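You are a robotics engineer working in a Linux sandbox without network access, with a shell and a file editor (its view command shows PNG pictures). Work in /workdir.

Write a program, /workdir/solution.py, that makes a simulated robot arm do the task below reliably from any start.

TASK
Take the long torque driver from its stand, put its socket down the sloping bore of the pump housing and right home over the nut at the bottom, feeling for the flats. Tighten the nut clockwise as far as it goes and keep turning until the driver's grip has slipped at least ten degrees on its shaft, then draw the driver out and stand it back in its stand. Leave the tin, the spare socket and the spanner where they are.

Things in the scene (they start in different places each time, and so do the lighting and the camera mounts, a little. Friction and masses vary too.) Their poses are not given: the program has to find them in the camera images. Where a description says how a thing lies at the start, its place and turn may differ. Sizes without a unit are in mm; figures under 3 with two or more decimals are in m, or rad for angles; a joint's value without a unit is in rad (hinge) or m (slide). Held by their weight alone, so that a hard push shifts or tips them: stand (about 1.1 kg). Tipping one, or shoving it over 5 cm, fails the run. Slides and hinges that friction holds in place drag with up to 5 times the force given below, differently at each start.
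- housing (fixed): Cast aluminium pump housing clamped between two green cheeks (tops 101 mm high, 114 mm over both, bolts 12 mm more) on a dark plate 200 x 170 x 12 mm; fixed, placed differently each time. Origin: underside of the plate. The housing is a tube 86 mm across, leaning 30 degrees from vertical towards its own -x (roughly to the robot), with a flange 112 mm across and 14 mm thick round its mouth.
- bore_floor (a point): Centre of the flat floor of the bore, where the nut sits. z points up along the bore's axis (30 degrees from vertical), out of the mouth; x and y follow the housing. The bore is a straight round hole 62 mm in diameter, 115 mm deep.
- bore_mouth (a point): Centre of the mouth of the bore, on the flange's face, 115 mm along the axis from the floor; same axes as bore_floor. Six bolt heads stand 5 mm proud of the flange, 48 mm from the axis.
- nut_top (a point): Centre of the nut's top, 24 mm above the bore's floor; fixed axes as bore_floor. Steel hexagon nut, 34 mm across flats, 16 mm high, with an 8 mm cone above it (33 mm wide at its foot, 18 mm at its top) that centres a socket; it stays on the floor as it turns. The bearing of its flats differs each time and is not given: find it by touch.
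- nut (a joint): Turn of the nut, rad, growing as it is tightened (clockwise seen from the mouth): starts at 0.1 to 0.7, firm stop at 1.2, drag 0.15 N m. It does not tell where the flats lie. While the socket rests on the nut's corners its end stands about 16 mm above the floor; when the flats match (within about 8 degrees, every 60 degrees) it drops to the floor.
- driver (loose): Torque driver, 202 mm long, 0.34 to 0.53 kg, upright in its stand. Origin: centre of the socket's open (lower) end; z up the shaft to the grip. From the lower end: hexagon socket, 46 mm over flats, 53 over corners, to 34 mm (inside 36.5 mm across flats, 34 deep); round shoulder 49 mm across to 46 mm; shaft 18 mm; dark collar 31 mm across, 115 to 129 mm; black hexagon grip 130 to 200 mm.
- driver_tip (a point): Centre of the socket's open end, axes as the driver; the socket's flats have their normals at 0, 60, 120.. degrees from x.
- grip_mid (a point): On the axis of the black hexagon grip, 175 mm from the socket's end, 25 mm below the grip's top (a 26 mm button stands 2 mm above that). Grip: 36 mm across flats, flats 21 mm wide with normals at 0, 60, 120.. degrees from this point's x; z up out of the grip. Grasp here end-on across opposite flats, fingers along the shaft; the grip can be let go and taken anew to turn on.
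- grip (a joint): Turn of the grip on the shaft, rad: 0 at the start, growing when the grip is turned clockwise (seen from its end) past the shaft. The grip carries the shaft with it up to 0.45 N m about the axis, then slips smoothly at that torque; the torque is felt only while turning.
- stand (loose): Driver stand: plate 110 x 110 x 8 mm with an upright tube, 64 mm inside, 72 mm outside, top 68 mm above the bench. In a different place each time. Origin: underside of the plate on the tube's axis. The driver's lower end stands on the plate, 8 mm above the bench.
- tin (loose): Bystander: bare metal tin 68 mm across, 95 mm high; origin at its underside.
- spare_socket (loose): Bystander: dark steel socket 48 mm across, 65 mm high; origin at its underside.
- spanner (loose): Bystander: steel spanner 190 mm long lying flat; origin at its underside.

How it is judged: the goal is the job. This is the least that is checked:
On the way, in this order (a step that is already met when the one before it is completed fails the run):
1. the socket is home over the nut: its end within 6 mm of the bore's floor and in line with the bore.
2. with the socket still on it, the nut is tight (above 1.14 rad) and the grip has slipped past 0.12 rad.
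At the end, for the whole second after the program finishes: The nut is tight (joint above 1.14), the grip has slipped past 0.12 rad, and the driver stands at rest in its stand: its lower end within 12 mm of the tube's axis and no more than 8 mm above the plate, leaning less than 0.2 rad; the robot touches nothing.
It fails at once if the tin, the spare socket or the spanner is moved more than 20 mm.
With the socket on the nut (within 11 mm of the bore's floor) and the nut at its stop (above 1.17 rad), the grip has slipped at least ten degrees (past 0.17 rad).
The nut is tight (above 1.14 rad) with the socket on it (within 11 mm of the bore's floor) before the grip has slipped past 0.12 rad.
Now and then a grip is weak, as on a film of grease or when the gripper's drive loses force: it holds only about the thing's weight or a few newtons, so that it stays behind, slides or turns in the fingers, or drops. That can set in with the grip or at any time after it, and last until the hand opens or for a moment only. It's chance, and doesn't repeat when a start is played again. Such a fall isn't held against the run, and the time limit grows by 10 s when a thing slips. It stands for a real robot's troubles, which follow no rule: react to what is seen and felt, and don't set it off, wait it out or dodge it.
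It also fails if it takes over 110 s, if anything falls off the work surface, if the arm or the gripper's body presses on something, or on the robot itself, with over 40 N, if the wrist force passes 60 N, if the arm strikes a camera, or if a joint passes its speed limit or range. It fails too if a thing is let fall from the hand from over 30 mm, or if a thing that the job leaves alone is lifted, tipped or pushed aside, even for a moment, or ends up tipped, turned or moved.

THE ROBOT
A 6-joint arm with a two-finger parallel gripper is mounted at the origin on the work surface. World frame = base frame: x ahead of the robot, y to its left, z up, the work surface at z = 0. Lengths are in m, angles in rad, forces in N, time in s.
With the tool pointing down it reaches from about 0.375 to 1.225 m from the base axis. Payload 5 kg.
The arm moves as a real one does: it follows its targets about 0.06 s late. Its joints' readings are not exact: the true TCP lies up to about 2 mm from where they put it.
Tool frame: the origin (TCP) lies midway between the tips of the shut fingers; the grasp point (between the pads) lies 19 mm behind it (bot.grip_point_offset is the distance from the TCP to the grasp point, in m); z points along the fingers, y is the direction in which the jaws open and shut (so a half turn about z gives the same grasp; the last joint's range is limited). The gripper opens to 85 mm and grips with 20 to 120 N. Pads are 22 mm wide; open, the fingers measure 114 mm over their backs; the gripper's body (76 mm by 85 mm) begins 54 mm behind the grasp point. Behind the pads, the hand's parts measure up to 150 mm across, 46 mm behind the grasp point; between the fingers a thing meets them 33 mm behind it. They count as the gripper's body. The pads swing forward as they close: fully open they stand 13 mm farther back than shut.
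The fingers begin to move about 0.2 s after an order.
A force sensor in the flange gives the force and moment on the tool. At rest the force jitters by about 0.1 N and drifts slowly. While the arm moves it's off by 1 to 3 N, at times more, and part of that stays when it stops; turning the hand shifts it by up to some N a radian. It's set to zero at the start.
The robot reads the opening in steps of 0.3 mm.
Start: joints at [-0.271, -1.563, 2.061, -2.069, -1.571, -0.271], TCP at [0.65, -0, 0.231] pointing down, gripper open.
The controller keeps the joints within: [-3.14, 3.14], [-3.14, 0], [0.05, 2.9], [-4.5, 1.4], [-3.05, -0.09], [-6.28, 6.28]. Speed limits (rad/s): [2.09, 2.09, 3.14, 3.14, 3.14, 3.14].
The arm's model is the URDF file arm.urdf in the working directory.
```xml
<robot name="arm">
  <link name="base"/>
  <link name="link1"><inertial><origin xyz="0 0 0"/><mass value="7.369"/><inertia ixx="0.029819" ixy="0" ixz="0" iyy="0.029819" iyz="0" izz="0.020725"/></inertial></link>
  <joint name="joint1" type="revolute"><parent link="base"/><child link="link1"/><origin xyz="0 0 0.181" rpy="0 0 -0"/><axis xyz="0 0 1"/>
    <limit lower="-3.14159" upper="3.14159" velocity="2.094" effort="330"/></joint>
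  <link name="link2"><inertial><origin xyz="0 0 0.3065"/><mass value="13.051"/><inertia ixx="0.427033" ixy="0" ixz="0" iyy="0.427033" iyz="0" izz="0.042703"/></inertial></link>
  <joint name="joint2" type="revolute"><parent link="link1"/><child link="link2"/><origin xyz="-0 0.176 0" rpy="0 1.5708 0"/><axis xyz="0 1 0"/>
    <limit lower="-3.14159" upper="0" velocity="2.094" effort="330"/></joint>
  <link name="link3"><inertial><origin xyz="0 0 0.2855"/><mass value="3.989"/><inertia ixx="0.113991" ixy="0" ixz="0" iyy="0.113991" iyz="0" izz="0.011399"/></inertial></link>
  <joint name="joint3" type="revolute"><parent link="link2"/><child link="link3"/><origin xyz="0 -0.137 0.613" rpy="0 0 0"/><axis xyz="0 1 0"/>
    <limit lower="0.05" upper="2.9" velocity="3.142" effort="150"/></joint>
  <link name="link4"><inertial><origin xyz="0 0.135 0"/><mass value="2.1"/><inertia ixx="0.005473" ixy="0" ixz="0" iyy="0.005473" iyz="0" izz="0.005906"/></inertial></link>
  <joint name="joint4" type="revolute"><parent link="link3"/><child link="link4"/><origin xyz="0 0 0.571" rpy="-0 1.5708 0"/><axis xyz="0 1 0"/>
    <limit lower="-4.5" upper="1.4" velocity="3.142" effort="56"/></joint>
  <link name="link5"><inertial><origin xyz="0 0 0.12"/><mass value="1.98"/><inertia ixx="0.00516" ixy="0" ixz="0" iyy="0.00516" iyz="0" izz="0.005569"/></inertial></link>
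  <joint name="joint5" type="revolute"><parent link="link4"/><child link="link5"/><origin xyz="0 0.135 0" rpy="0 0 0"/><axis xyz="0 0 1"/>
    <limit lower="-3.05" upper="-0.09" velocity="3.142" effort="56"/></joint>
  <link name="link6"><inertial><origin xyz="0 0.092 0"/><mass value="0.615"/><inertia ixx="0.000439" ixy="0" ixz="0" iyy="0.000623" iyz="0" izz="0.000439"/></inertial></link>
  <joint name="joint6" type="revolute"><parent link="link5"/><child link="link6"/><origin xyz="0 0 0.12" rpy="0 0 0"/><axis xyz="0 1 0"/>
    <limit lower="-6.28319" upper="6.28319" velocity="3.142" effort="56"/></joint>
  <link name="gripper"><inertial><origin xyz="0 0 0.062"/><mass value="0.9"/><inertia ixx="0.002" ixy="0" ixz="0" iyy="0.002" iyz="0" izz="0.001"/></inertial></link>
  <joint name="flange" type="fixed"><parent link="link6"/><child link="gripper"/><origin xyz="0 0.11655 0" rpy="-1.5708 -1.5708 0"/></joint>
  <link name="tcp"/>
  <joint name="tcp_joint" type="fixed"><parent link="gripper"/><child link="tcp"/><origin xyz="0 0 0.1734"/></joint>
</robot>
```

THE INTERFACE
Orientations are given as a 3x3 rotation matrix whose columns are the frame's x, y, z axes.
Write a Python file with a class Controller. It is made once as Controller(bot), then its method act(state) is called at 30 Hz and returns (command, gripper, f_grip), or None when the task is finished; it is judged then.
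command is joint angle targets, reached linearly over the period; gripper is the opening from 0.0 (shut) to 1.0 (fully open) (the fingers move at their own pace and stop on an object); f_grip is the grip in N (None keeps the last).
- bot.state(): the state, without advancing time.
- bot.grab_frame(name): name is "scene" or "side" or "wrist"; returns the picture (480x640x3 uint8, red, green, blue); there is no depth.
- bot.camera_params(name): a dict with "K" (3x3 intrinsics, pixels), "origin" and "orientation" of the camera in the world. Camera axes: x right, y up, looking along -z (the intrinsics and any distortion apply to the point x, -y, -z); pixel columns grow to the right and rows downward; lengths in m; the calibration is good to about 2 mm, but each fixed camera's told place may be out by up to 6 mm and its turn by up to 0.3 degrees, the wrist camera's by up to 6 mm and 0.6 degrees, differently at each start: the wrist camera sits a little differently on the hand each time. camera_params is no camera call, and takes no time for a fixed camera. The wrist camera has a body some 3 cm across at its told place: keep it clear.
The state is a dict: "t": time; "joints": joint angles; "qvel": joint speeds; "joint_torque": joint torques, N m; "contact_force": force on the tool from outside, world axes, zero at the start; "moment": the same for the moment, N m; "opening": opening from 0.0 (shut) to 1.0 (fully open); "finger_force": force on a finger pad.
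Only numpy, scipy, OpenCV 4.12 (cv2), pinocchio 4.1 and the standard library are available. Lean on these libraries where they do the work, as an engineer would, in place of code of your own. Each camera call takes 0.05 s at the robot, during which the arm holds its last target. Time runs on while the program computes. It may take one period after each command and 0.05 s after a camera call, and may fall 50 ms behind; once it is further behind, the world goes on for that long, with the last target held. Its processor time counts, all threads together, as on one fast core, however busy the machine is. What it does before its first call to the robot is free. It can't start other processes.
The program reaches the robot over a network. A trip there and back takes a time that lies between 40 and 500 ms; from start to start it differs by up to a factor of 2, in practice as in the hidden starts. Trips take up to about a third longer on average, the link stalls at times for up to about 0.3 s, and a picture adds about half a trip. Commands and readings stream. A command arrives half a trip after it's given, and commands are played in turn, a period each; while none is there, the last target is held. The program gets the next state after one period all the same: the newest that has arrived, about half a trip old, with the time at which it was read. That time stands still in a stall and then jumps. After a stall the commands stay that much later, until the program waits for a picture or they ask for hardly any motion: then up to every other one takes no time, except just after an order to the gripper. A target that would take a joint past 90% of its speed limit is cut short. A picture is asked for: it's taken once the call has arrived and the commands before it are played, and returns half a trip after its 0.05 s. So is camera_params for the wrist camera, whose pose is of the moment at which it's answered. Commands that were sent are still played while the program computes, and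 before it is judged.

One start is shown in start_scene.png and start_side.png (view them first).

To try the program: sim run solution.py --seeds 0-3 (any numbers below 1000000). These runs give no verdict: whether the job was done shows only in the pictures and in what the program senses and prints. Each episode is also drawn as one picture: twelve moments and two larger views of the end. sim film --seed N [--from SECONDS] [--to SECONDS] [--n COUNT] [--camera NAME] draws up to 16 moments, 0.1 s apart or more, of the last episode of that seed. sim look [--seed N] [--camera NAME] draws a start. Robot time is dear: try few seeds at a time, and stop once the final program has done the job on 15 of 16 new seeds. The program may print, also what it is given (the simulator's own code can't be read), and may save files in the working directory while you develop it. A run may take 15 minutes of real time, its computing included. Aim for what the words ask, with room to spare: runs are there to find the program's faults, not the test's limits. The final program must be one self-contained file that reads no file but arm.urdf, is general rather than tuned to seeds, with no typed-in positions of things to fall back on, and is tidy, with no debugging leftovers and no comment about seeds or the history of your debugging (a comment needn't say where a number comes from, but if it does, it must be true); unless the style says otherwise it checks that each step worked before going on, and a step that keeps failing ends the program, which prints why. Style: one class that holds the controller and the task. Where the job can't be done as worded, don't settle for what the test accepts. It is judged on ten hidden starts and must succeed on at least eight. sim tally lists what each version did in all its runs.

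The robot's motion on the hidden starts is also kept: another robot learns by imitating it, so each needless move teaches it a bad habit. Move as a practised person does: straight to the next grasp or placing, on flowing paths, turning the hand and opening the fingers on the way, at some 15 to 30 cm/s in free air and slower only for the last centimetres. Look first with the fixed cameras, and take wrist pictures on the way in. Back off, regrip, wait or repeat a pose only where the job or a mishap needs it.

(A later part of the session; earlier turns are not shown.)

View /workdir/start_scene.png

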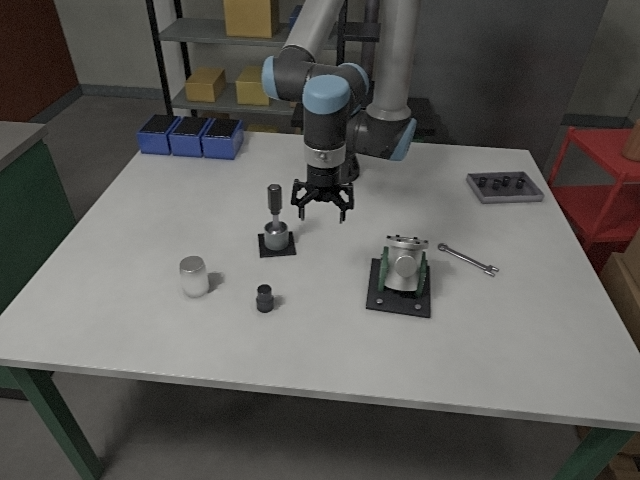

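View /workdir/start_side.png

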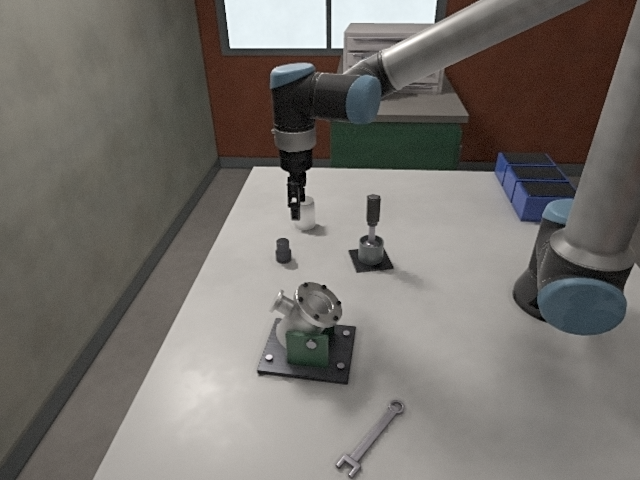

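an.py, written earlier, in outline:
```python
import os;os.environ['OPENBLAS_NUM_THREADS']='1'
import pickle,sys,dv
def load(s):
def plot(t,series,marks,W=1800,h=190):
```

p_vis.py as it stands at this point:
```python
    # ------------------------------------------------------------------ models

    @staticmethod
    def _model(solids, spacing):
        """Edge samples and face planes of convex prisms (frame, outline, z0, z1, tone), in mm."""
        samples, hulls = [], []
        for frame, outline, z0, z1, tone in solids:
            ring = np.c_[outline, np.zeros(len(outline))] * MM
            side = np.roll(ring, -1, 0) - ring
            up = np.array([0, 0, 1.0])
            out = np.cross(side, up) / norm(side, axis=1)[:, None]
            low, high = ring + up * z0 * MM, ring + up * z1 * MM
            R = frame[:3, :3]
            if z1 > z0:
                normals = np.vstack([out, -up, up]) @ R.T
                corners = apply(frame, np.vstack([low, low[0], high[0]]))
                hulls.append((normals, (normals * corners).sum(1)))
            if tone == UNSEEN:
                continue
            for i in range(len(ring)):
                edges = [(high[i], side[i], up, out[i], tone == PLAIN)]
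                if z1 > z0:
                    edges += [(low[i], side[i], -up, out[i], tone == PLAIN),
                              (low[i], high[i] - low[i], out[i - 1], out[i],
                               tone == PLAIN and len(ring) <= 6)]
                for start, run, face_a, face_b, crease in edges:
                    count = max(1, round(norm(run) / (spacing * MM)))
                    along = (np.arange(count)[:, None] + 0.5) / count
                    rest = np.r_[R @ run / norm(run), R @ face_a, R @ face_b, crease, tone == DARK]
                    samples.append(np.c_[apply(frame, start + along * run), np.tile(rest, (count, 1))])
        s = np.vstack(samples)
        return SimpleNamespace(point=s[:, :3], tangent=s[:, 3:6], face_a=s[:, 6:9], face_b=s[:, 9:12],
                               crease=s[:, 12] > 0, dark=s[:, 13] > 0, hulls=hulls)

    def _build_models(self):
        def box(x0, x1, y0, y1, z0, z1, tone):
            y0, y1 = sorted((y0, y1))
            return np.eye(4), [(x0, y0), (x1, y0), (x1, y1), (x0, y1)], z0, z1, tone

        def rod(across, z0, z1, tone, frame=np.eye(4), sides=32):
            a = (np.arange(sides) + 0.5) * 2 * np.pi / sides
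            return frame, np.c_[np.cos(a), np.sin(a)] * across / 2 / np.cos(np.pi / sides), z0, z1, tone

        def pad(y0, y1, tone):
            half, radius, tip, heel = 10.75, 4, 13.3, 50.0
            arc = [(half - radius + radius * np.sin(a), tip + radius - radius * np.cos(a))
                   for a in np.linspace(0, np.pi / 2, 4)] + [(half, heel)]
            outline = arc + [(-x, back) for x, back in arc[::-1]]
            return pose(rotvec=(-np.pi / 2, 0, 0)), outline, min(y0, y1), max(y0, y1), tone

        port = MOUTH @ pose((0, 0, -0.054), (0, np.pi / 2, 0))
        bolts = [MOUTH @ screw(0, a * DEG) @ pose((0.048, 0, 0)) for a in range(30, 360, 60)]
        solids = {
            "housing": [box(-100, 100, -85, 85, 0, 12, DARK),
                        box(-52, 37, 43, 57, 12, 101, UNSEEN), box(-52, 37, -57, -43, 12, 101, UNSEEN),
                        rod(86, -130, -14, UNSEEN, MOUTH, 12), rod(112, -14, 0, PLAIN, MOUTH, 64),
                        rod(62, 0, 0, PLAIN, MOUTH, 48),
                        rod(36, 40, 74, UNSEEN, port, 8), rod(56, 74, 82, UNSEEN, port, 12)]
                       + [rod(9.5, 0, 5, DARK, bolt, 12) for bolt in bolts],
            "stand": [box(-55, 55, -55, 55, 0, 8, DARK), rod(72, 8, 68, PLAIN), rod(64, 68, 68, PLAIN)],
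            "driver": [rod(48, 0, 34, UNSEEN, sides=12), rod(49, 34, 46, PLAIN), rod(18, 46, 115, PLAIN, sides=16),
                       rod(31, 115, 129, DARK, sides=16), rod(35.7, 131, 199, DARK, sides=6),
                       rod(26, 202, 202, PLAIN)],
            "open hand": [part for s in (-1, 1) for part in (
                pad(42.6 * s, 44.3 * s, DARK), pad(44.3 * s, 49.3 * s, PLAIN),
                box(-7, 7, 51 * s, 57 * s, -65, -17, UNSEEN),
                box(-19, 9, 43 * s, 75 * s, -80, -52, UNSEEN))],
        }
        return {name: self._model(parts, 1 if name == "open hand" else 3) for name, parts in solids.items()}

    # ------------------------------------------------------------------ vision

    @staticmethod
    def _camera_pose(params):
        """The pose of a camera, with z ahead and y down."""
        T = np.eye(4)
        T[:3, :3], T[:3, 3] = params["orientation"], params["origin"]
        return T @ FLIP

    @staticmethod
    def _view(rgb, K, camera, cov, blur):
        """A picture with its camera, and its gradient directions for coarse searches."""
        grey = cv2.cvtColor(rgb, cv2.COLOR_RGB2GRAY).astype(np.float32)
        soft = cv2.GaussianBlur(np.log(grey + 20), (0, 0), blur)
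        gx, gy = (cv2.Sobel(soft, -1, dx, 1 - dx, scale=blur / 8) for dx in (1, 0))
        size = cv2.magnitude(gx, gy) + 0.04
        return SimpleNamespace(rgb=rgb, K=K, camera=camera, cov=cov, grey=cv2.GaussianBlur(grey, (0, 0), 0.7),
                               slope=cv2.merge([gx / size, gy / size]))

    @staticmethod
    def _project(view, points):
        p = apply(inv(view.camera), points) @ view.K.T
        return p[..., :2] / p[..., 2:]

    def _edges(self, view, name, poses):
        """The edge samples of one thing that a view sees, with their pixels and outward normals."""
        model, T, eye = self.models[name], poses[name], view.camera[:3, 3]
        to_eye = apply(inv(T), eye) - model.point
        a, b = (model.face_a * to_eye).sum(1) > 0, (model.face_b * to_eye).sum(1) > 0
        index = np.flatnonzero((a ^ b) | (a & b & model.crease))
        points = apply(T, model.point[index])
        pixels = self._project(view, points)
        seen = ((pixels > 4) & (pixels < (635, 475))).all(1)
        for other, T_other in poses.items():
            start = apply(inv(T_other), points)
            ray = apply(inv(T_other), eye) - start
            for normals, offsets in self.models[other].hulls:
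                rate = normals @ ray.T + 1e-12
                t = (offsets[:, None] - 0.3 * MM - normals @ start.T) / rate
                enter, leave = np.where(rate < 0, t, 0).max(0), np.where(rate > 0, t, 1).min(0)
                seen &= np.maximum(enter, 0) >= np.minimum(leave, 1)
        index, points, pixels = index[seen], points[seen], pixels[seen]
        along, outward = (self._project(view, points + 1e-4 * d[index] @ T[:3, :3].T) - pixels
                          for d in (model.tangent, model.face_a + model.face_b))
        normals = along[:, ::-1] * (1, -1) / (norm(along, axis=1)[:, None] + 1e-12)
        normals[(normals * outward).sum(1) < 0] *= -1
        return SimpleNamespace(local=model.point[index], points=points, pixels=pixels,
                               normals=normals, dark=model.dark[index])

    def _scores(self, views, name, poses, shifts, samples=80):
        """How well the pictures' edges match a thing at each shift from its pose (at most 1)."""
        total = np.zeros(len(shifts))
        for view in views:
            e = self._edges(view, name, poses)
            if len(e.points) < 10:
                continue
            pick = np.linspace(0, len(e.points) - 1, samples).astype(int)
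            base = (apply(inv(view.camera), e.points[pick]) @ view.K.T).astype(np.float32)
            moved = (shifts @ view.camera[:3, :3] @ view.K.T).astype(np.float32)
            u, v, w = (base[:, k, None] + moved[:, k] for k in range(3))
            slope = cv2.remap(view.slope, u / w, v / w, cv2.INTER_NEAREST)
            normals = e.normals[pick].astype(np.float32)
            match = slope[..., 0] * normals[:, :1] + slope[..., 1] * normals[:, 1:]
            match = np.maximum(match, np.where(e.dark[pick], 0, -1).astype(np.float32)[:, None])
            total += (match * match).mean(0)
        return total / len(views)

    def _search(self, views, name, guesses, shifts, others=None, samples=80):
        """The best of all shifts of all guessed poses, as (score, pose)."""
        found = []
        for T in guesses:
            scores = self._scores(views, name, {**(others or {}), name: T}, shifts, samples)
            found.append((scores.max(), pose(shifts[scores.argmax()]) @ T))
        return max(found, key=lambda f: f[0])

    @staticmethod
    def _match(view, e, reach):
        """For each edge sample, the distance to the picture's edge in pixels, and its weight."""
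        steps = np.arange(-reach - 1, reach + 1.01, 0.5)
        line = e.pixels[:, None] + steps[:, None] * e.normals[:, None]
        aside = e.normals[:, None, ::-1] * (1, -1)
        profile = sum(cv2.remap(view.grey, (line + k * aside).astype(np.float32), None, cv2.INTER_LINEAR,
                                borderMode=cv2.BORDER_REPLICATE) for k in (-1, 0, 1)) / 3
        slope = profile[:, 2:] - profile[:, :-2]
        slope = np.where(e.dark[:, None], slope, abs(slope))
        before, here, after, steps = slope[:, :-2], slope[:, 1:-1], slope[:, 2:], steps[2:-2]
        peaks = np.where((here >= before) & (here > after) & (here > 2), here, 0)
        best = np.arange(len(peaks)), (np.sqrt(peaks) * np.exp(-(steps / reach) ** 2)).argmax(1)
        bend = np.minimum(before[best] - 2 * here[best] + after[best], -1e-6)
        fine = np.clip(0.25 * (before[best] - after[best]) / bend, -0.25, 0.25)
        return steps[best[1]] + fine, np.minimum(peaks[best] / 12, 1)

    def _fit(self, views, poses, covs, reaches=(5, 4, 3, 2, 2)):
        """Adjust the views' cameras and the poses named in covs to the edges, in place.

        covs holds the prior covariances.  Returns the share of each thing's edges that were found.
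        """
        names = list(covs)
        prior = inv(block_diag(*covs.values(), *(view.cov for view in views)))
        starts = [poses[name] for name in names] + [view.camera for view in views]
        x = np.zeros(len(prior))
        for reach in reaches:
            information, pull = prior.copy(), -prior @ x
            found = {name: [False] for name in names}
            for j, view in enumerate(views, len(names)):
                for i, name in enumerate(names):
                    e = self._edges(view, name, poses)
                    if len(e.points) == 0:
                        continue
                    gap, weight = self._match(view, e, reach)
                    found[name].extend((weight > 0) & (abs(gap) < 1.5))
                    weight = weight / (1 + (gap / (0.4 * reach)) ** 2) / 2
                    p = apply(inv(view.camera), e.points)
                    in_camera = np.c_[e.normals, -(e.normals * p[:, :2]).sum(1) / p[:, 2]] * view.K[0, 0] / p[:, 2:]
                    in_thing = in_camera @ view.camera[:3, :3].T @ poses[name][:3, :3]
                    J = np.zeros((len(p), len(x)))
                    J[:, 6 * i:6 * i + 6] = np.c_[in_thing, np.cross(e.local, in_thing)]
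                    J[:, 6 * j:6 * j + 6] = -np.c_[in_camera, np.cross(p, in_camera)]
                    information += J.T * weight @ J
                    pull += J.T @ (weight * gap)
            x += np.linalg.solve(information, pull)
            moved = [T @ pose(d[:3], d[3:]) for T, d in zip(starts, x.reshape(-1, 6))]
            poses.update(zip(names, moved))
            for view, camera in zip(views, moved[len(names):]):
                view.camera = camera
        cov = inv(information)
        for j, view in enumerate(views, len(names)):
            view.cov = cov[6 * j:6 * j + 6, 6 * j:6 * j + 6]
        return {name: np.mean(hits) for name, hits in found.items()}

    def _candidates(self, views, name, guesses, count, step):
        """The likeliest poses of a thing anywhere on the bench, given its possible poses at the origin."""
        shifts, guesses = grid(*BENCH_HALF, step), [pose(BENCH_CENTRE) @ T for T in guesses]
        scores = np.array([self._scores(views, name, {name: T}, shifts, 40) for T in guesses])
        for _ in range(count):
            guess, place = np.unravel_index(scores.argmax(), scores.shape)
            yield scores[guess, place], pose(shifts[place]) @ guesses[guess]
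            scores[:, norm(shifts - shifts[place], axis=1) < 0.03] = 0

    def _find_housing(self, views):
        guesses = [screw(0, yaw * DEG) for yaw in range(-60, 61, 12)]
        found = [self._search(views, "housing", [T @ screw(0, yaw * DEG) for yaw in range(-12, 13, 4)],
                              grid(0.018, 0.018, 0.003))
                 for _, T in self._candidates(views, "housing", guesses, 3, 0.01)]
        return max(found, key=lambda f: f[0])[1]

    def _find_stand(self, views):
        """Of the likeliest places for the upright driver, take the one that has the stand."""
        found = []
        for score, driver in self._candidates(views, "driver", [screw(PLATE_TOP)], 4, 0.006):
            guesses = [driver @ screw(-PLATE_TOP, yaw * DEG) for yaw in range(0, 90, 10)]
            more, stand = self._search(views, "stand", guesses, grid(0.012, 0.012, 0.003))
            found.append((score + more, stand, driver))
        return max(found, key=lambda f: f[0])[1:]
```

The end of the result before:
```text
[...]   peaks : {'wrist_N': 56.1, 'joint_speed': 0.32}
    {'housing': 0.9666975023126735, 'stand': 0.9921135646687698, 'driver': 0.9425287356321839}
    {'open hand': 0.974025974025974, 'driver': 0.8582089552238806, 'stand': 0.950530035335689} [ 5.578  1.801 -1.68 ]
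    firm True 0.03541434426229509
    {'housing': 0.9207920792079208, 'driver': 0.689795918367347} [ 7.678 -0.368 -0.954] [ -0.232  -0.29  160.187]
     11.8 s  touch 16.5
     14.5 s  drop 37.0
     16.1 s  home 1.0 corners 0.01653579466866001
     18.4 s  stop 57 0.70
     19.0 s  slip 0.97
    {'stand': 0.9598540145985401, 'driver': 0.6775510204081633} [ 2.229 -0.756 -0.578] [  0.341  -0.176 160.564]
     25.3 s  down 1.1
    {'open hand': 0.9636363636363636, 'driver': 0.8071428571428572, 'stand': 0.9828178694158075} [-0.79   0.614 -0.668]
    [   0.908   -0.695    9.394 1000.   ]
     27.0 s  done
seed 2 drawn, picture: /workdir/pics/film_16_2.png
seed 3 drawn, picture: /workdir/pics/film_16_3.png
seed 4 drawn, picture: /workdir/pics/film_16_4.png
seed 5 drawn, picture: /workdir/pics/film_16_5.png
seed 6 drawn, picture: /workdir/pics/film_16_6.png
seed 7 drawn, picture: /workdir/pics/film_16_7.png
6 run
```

```bash
cd /workdir; python3 an.py 2 9.8 16.5; cp pics/p.png pics/p0.png; python3 an.py 7 11.2 21
```

View /workdir/pics/p0.png

View /workdir/pics/p.png

View /workdir/pics/film_16_7.png

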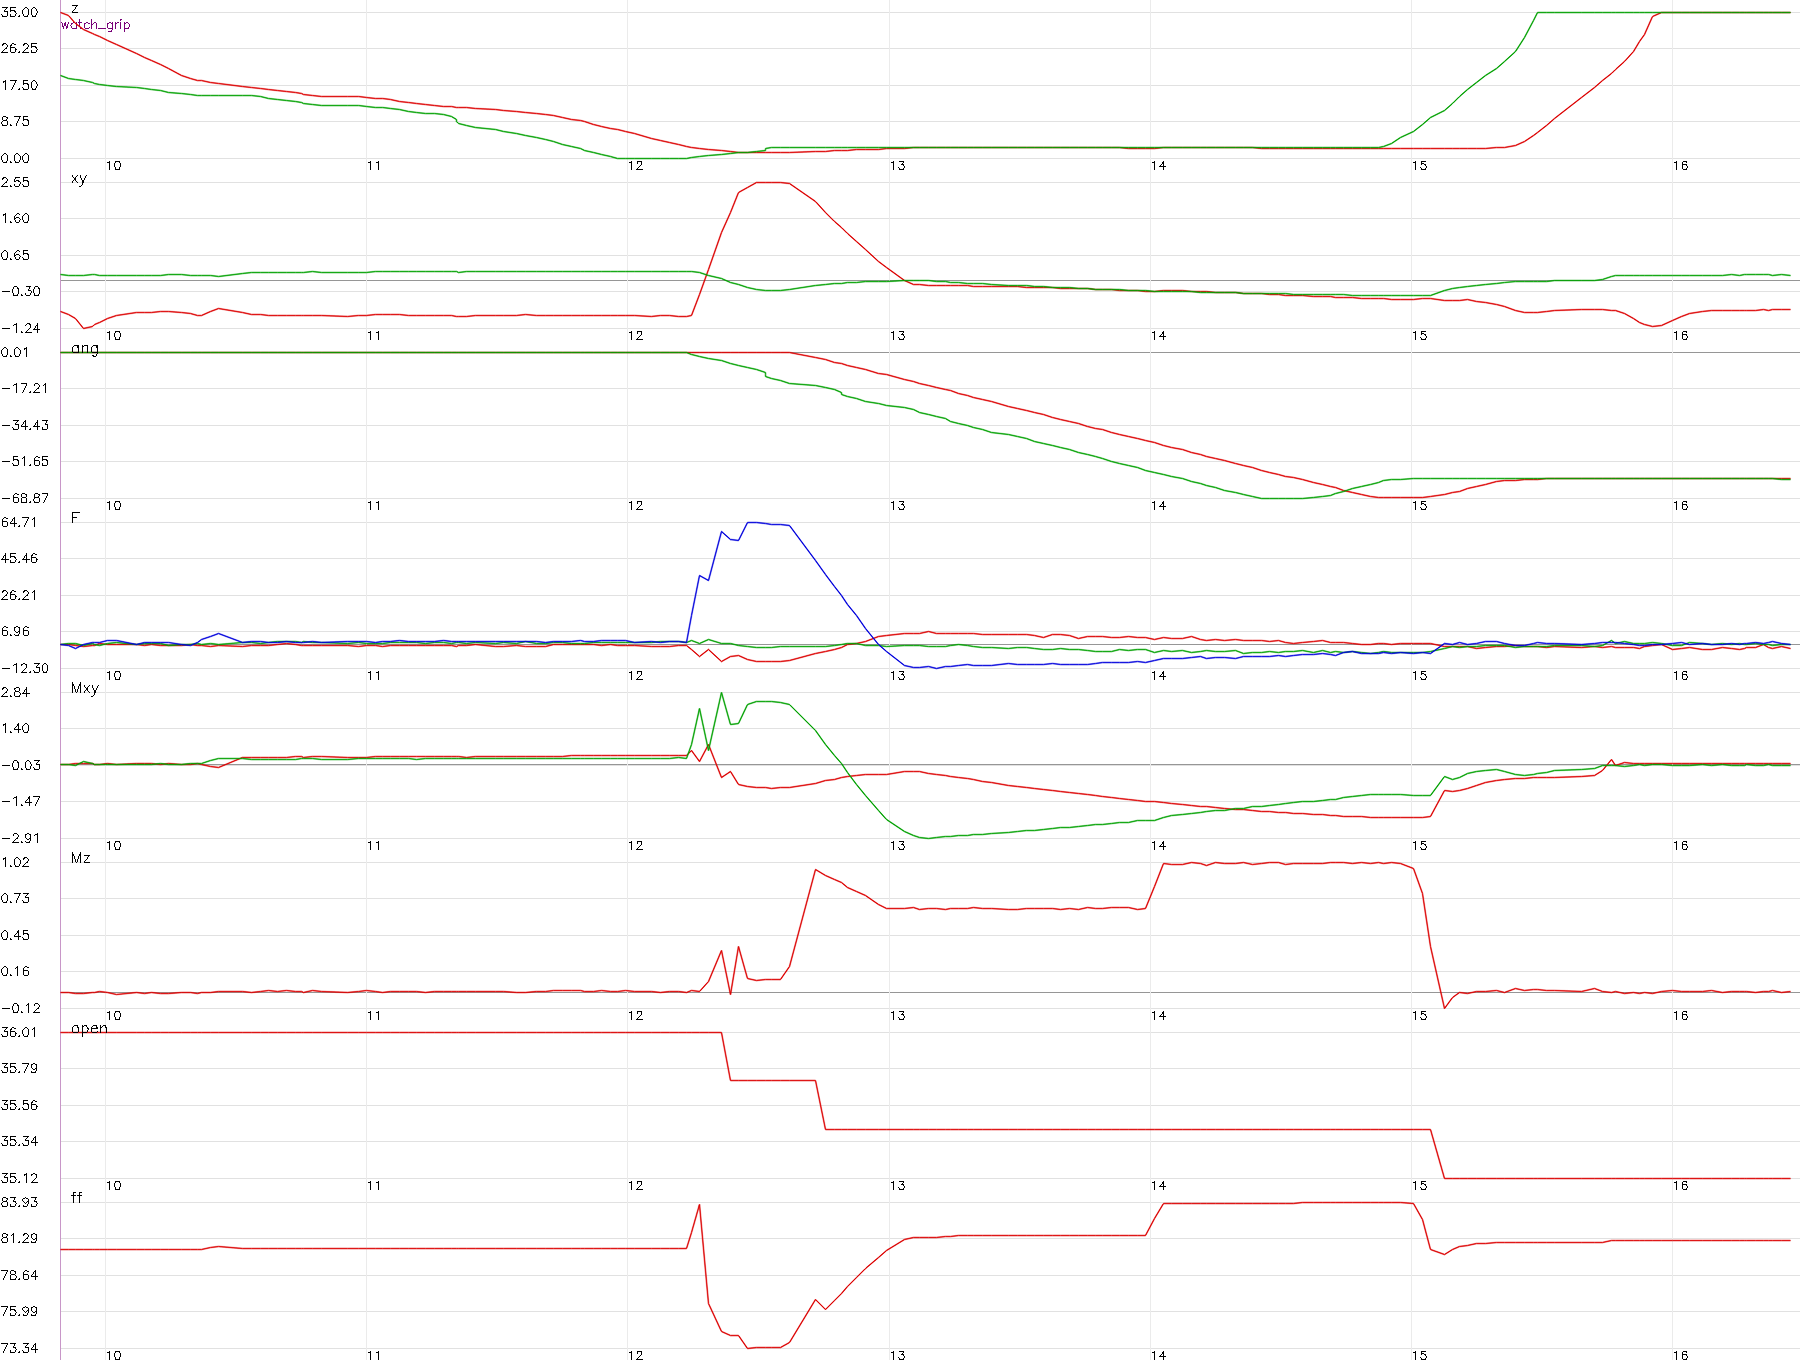

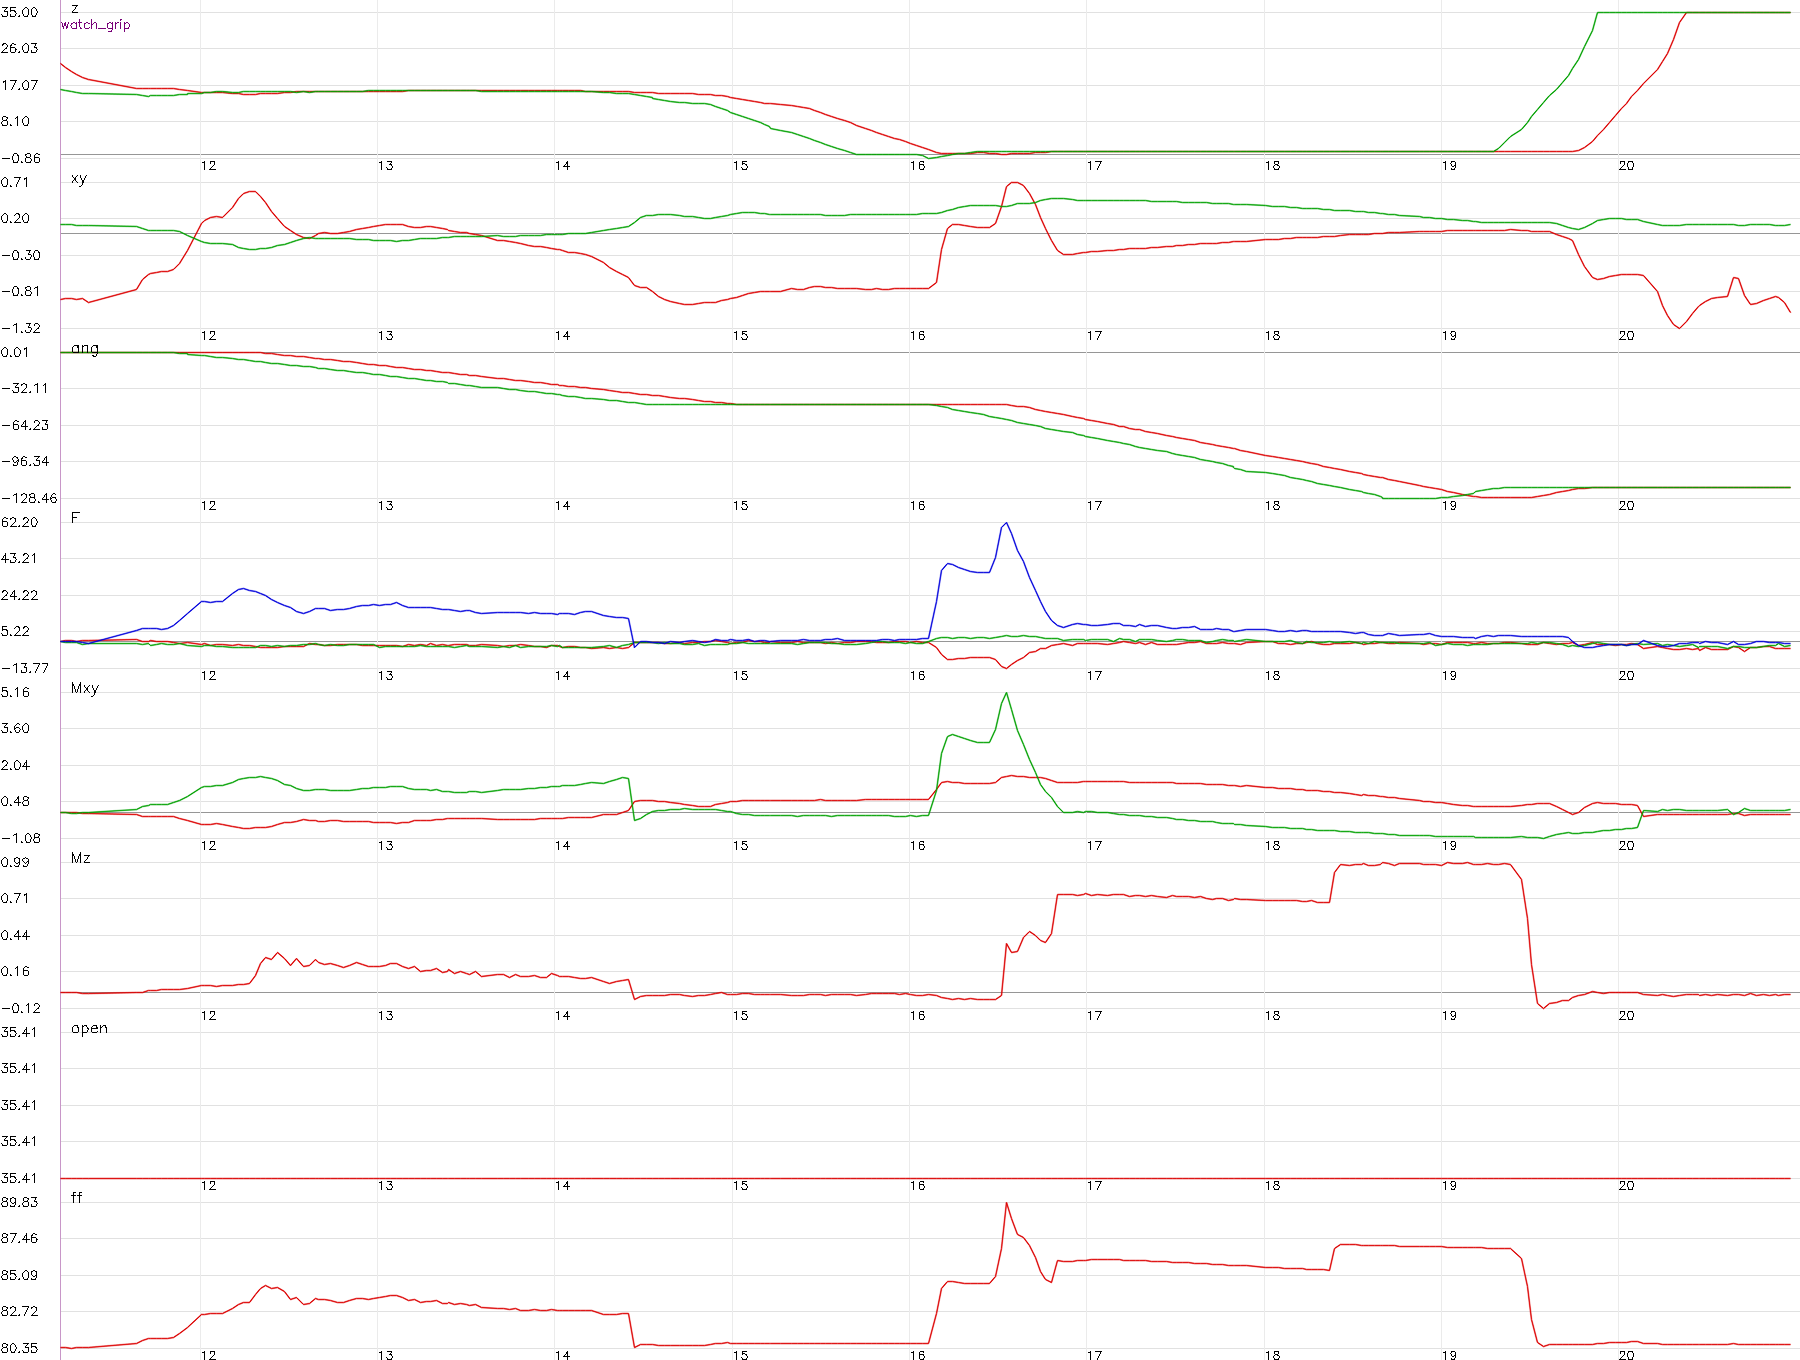

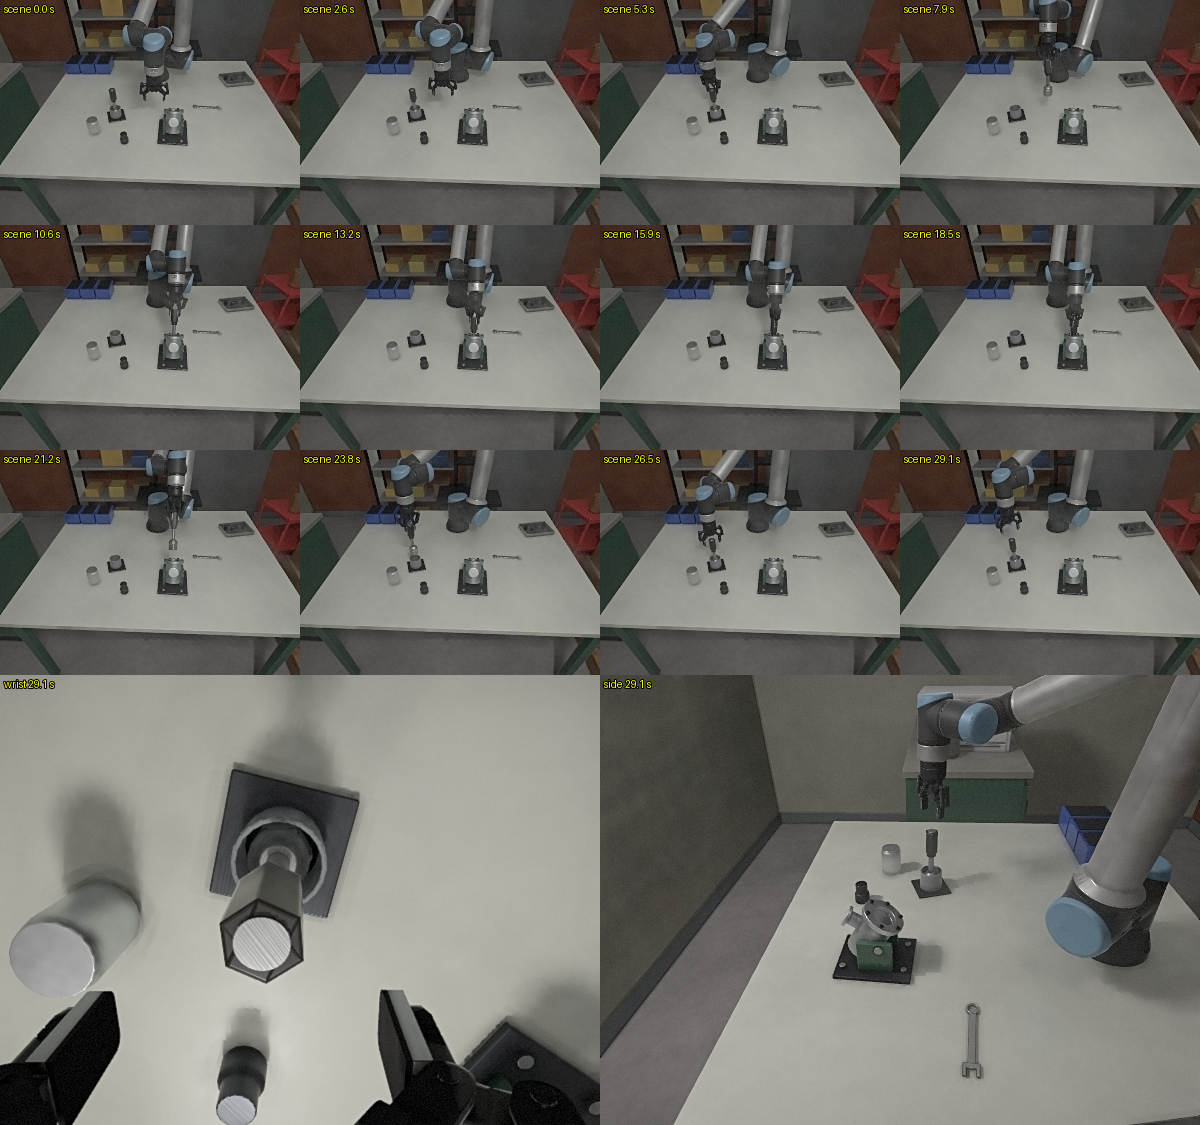

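```bash
cd /workdir; cat > t4.py <<'E'
from an import *
ims=[]
for s in range(2,8):
    L,F,V=load(s);out=[]
    for kind in (0,1):
        LL=[l for l in L if l['frame'] is not None and (l['frame'][2,2]>.95)==kind];B=LL[0]['frame'];h=LL[0]['hold']
        z=np.array([(inv(B)@l['hand']@inv(h))[2,3]*1e3 for l in LL]);f=np.array([l['contact_force']@B[:3,2] for l in LL]);f-=np.median(f[:5])
        i=np.flatnonzero((z<4)&(f>4))[0];out+=[z[i]-f[i]/40,f[i:i+30].max()]
    f=F[2];res=[]
    for k in (.99,.995,1,1.005,1.01):
        tot=0
        for f in F[1:3]:
            v=f['views'][0];K=v['K'].copy();K[0,0]*=k;K[1,1]*=k;v=c._view(v['rgb'],K,v['camera'],spread(3,.3),2);P=dict(f['poses'])
            n='housing' if 'housing' in P else 'stand'
            c._fit([v],P,{n:spread(5,1)},(4,3,2,2,2));g,w=c._match(v,c._edges(v,n,P),2);tot+=(w*np.log1p(g**2/.25)).sum()/w.sum()
        res.append(tot)
    print(s,np.array(out),np.array(res),'drv z',F[1]['poses']['driver'][2,3]*1e3-8,'mount',(inv(F[1]['hand'])@F[1]['views'][0]['camera'])[:3,3]*1e3)
    if s in(2,4,7):
        f=F[2];v=SimpleNamespace(**f['views'][0])
        ims.append(np.vstack([dv.overlay(c,v,f['poses'],apply(f['poses']['driver'],np.array([0,0,z])),100,640,.6) for z in(0,.19)]))
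dv.sheet(ims,3,'pics/z.png')
E
python3 t4.py
```

View /workdir/pics/z.png

```text
2 [ 2.16 63.79  1.49 46.4 ] [1.2  1.2  1.2  1.24 1.27] drv z -0.8613158193888752 mount [  86.43   15.   -142.46]
3 [ 0.81 49.78  0.61 29.44] [0.96 0.96 0.98 1.02 1.04] drv z -0.32293976302540717 mount [  81.07   14.99 -139.61]
4 [ 0.66 59.99  0.93 36.3 ] [1.14 1.08 1.09 1.07 1.1 ] drv z 0.1556068160425106 mount [  81.02   15.4  -146.64]
5 [ 1.24 53.82  0.3  23.24] [1.18 1.18 1.19 1.2  1.21] drv z -0.318509297059105 mount [  77.86   13.98 -144.91]
6 [ 0.29 56.73  0.59 31.77] [1.46 1.34 1.28 1.22 1.2 ] drv z -1.1953608020753146 mount [  81.68   13.68 -137.7 ]
7 [-0.03 64.    0.52 34.72] [0.92 0.93 0.96 1.01 1.04] drv z -1.118327795092326 mount [  81.57   17.64 -140.98]
```

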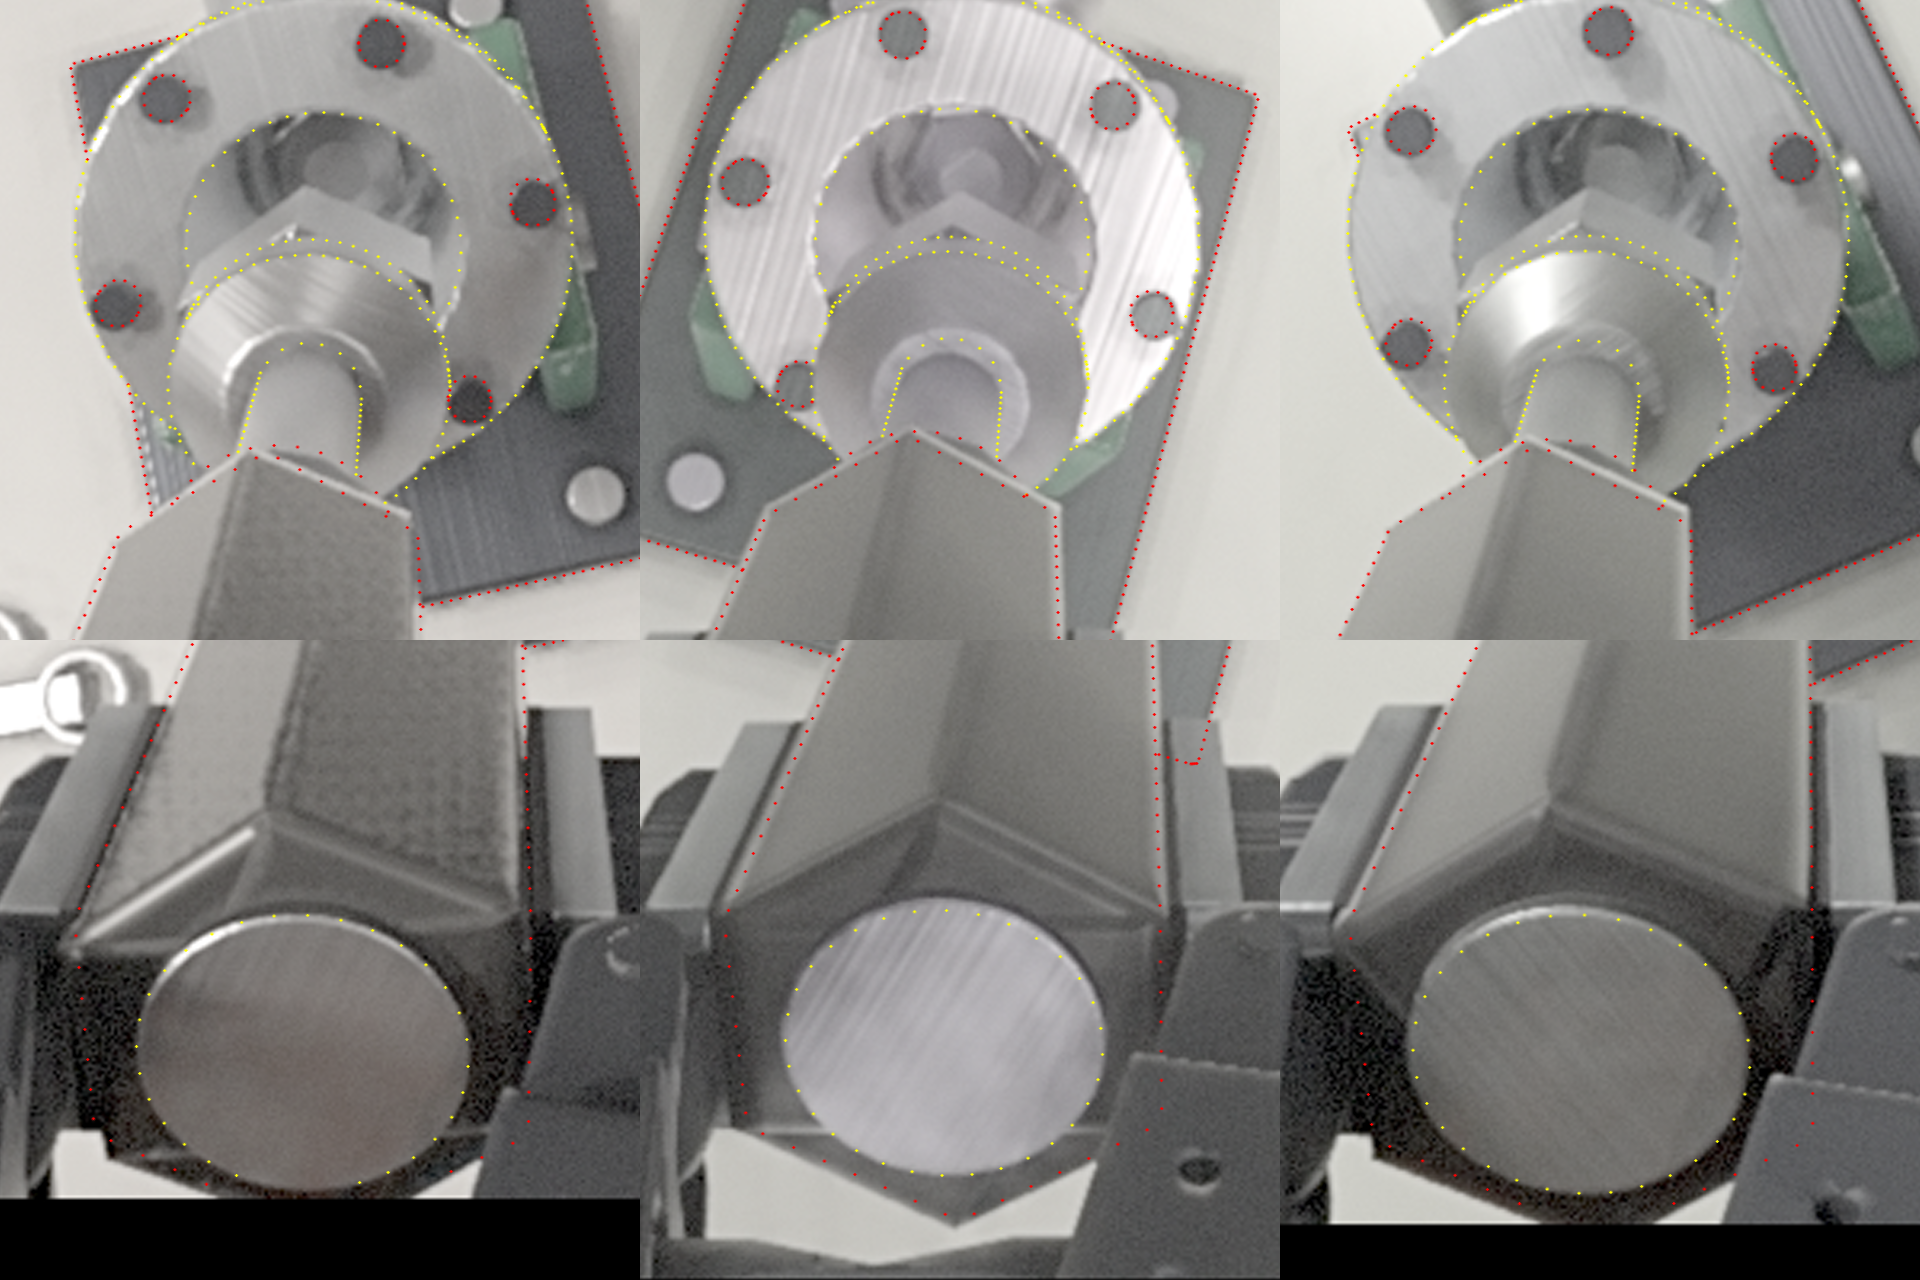

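```bash
cd /workdir; python3 - <<'E'
s=open('p_vis.py').read()
a=s.index('            "driver": [');b=s.index('            "open hand"')
s=s[:a]+'''            "driver": steel + [rod(31, 115, 129, DARK, sides=16), rod(36, 131, 199, DARK, sides=6)],
            "held driver": steel + [rod(31, 115, 129, UNSEEN, sides=16), rod(36, 130, 199.5, PLAIN, sides=6),
                                    box(-12, 12, 18.5, 45, 160, 200, UNSEEN), box(-12, 12, -45, -18.5, 160, 200, UNSEEN),
                                    box(-19, 19, 17, 65, 203, 230, UNSEEN), box(-19, 19, -65, -17, 203, 230, UNSEEN)],
'''+s[b:]
s=s.replace('''        solids = {''','''        steel = [rod(48, 0, 34, UNSEEN, sides=12), rod(49, 34, 46, PLAIN, sides=64), rod(26, 46, 52, PLAIN, sides=16),
                 rod(18, 52, 115, PLAIN, sides=16), rod(26, 200, 202, PLAIN, sides=48)]
        solids = {''')
open('p_vis.py','w').write(s)
E
mkdir -p keep; cp data/r[2-7].pkl keep/
cat > t5.py <<'E'
from an import *
D=[]
for s in range(2,8):
    L,F,V=load(s);H=[]
    for kind in (0,1):
        LL=[l for l in L if l['frame'] is not None and (l['frame'][2,2]>.95)==kind];B=LL[0]['frame'];h=LL[0]['hold']
        z=np.array([(inv(B)@l['hand']@inv(h))[2,3]*1e3 for l in LL]);f=np.array([l['contact_force']@B[:3,2] for l in LL]);f-=np.median(f[:5])
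        i=np.flatnonzero((z<4)&(f>4))[0];H.append(LL[i]['hand']@screw(f[i]/40e3))
    G=next(l['hand'] for l in L if l['finger_force']>30);D.append((F,H,G));print('tcp dz',(H[1]-G)[2,3]*1e3)
def run(gam,sz,szh,sd):
    R=[]
    for F,H,G in D:
        def mk(f,cam,cov):
            v=f['views'][0];v=c._view(v['rgb'],v['K'],cam,cov,2)
            v.grey=cv2.GaussianBlur((255*(cv2.cvtColor(v.rgb,cv2.COLOR_RGB2GRAY)/255)**gam).astype(np.float32),(0,0),.7);return v
        f=F[1];v=mk(f,*f['cb'][0]);P=dict(f['before']);c._fit([v],P,{'open hand':spread(.1,.05),'driver':spread((5,5,sz),(.15,.15,5)),'stand':spread((5,5,sz),(.15,.15,5))})
        mount=inv(f['hand'])@v.camera;ih=inv(G)@P['driver'];ih=max((ih@screw(0,k*60*DEG+30*DEG) for k in range(6)),key=lambda T:T[0,0]);r=[P['stand'][2,3]*1e3,P['driver'][2,3]*1e3-8]
        for f,n,h,off in((F[2],'housing',H[0],MOUTH@screw(-.115)),(F[3],'stand',H[1],screw(.008))):
            v=mk(f,f['hand']@mount,v.cov);Q={n:f['before'][n].copy(),'held driver':f['hand']@ih};Q[n][2,3]=P['stand'][2,3]*(n=='stand')
            q=c._fit([v],Q,{n:spread((4,4,szh),(.1,.1,.4)),'held driver':spread((1,.5,sd),.5)})
            e=(inv(Q[n]@off)@h@inv(f['hand'])@Q['held driver'])[2,3]*1e3;r+=[e,*((inv(f['hand'])@Q['held driver']-ih)[:3,3]*1e3),q['held driver']]
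        R.append(r)
    print(gam,sz,szh,sd,'\n',np.mean(R,0),'\n',np.std(R,0))
import re
src=(open('p_head.py').read()+open('p_vis.py').read())
for a in[(1,1,1.2,1.5),(1.5,1,1.2,1.5),(2.2,1,1.2,1.5),(1,.2,.2,.1),(1.5,.2,.2,.1),(1.5,.2,.6,.1),(1.5,.5,.5,.5),(1.5,.2,.2,1.5)]:run(*a)
E
sed -i 's/rod(36, 130, 199.5, PLAIN, sides=6)/rod(36, 130, 199.5, PLAIN, screw(0, 30 * DEG), 6)/' p_vis.py; python3 t5.py
```

```text
tcp dz -0.4835482661633417
tcp dz -0.13602876285012666
tcp dz 0.2005438878490695
tcp dz 0.0007955368097334325
tcp dz 0.13523599125658814
tcp dz -0.11435464296605247
1 1 1.2 1.5 
 [-1.6  -1.09  1.55 -0.05 -0.01 -0.68  0.81  1.54 -0.64  0.05 -0.62  0.82] 
 [0.37 0.46 0.9  0.21 0.3  0.4  0.02 0.79 0.69 0.2  0.77 0.03]
1.5 1 1.2 1.5 
 [-1.45 -1.12  1.1  -0.07 -0.04 -0.44  0.78  1.23 -0.57  0.03 -0.58  0.78] 
 [0.32 0.48 0.92 0.23 0.3  0.55 0.02 0.78 0.71 0.22 0.77 0.03]
2.2 1 1.2 1.5 
 [-1.15 -1.01  0.6  -0.12 -0.07 -0.19  0.75  0.76 -0.45  0.05 -0.43  0.7 ] 
 [0.27 0.47 1.06 0.26 0.29 0.7  0.03 0.9  0.69 0.21 0.77 0.04]
1 0.2 0.2 0.1 
 [-0.13 -0.06  0.53 -0.12  0.03  0.01  0.79  0.08 -0.8   0.1   0.    0.8 ] 
 [0.03 0.03 0.41 0.2  0.26 0.02 0.05 0.25 0.55 0.21 0.04 0.04]
1.5 0.2 0.2 0.1 
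 [-0.12 -0.06  0.49 -0.09  0.01  0.02  0.77  0.06 -0.74  0.08  0.01  0.77] 
 [0.03 0.03 0.38 0.25 0.27 0.02 0.05 0.24 0.56 0.23 0.04 0.03]
1.5 0.2 0.6 0.1 
 [-0.12 -0.06  1.09 -0.18 -0.01  0.02  0.77  0.49 -0.76  0.08  0.01  0.77] 
 [0.03 0.03 0.43 0.24 0.27 0.02 0.05 0.2  0.56 0.24 0.04 0.04]
1.5 0.5 0.5 0.5 
 [-0.63 -0.39  0.51 -0.13 -0.02  0.13  0.79  0.47 -0.71  0.05 -0.01  0.78] 
 [0.15 0.16 0.68 0.2  0.27 0.28 0.01 0.61 0.6  0.21 0.46 0.04]
1.5 0.2 0.2 1.5 
 [-0.12 -0.06 -0.08 -0.12 -0.    0.59  0.78 -0.24 -0.78  0.07  0.31  0.78] 
 [0.03 0.03 0.65 0.24 0.26 0.51 0.04 0.82 0.58 0.22 0.71 0.04]
```

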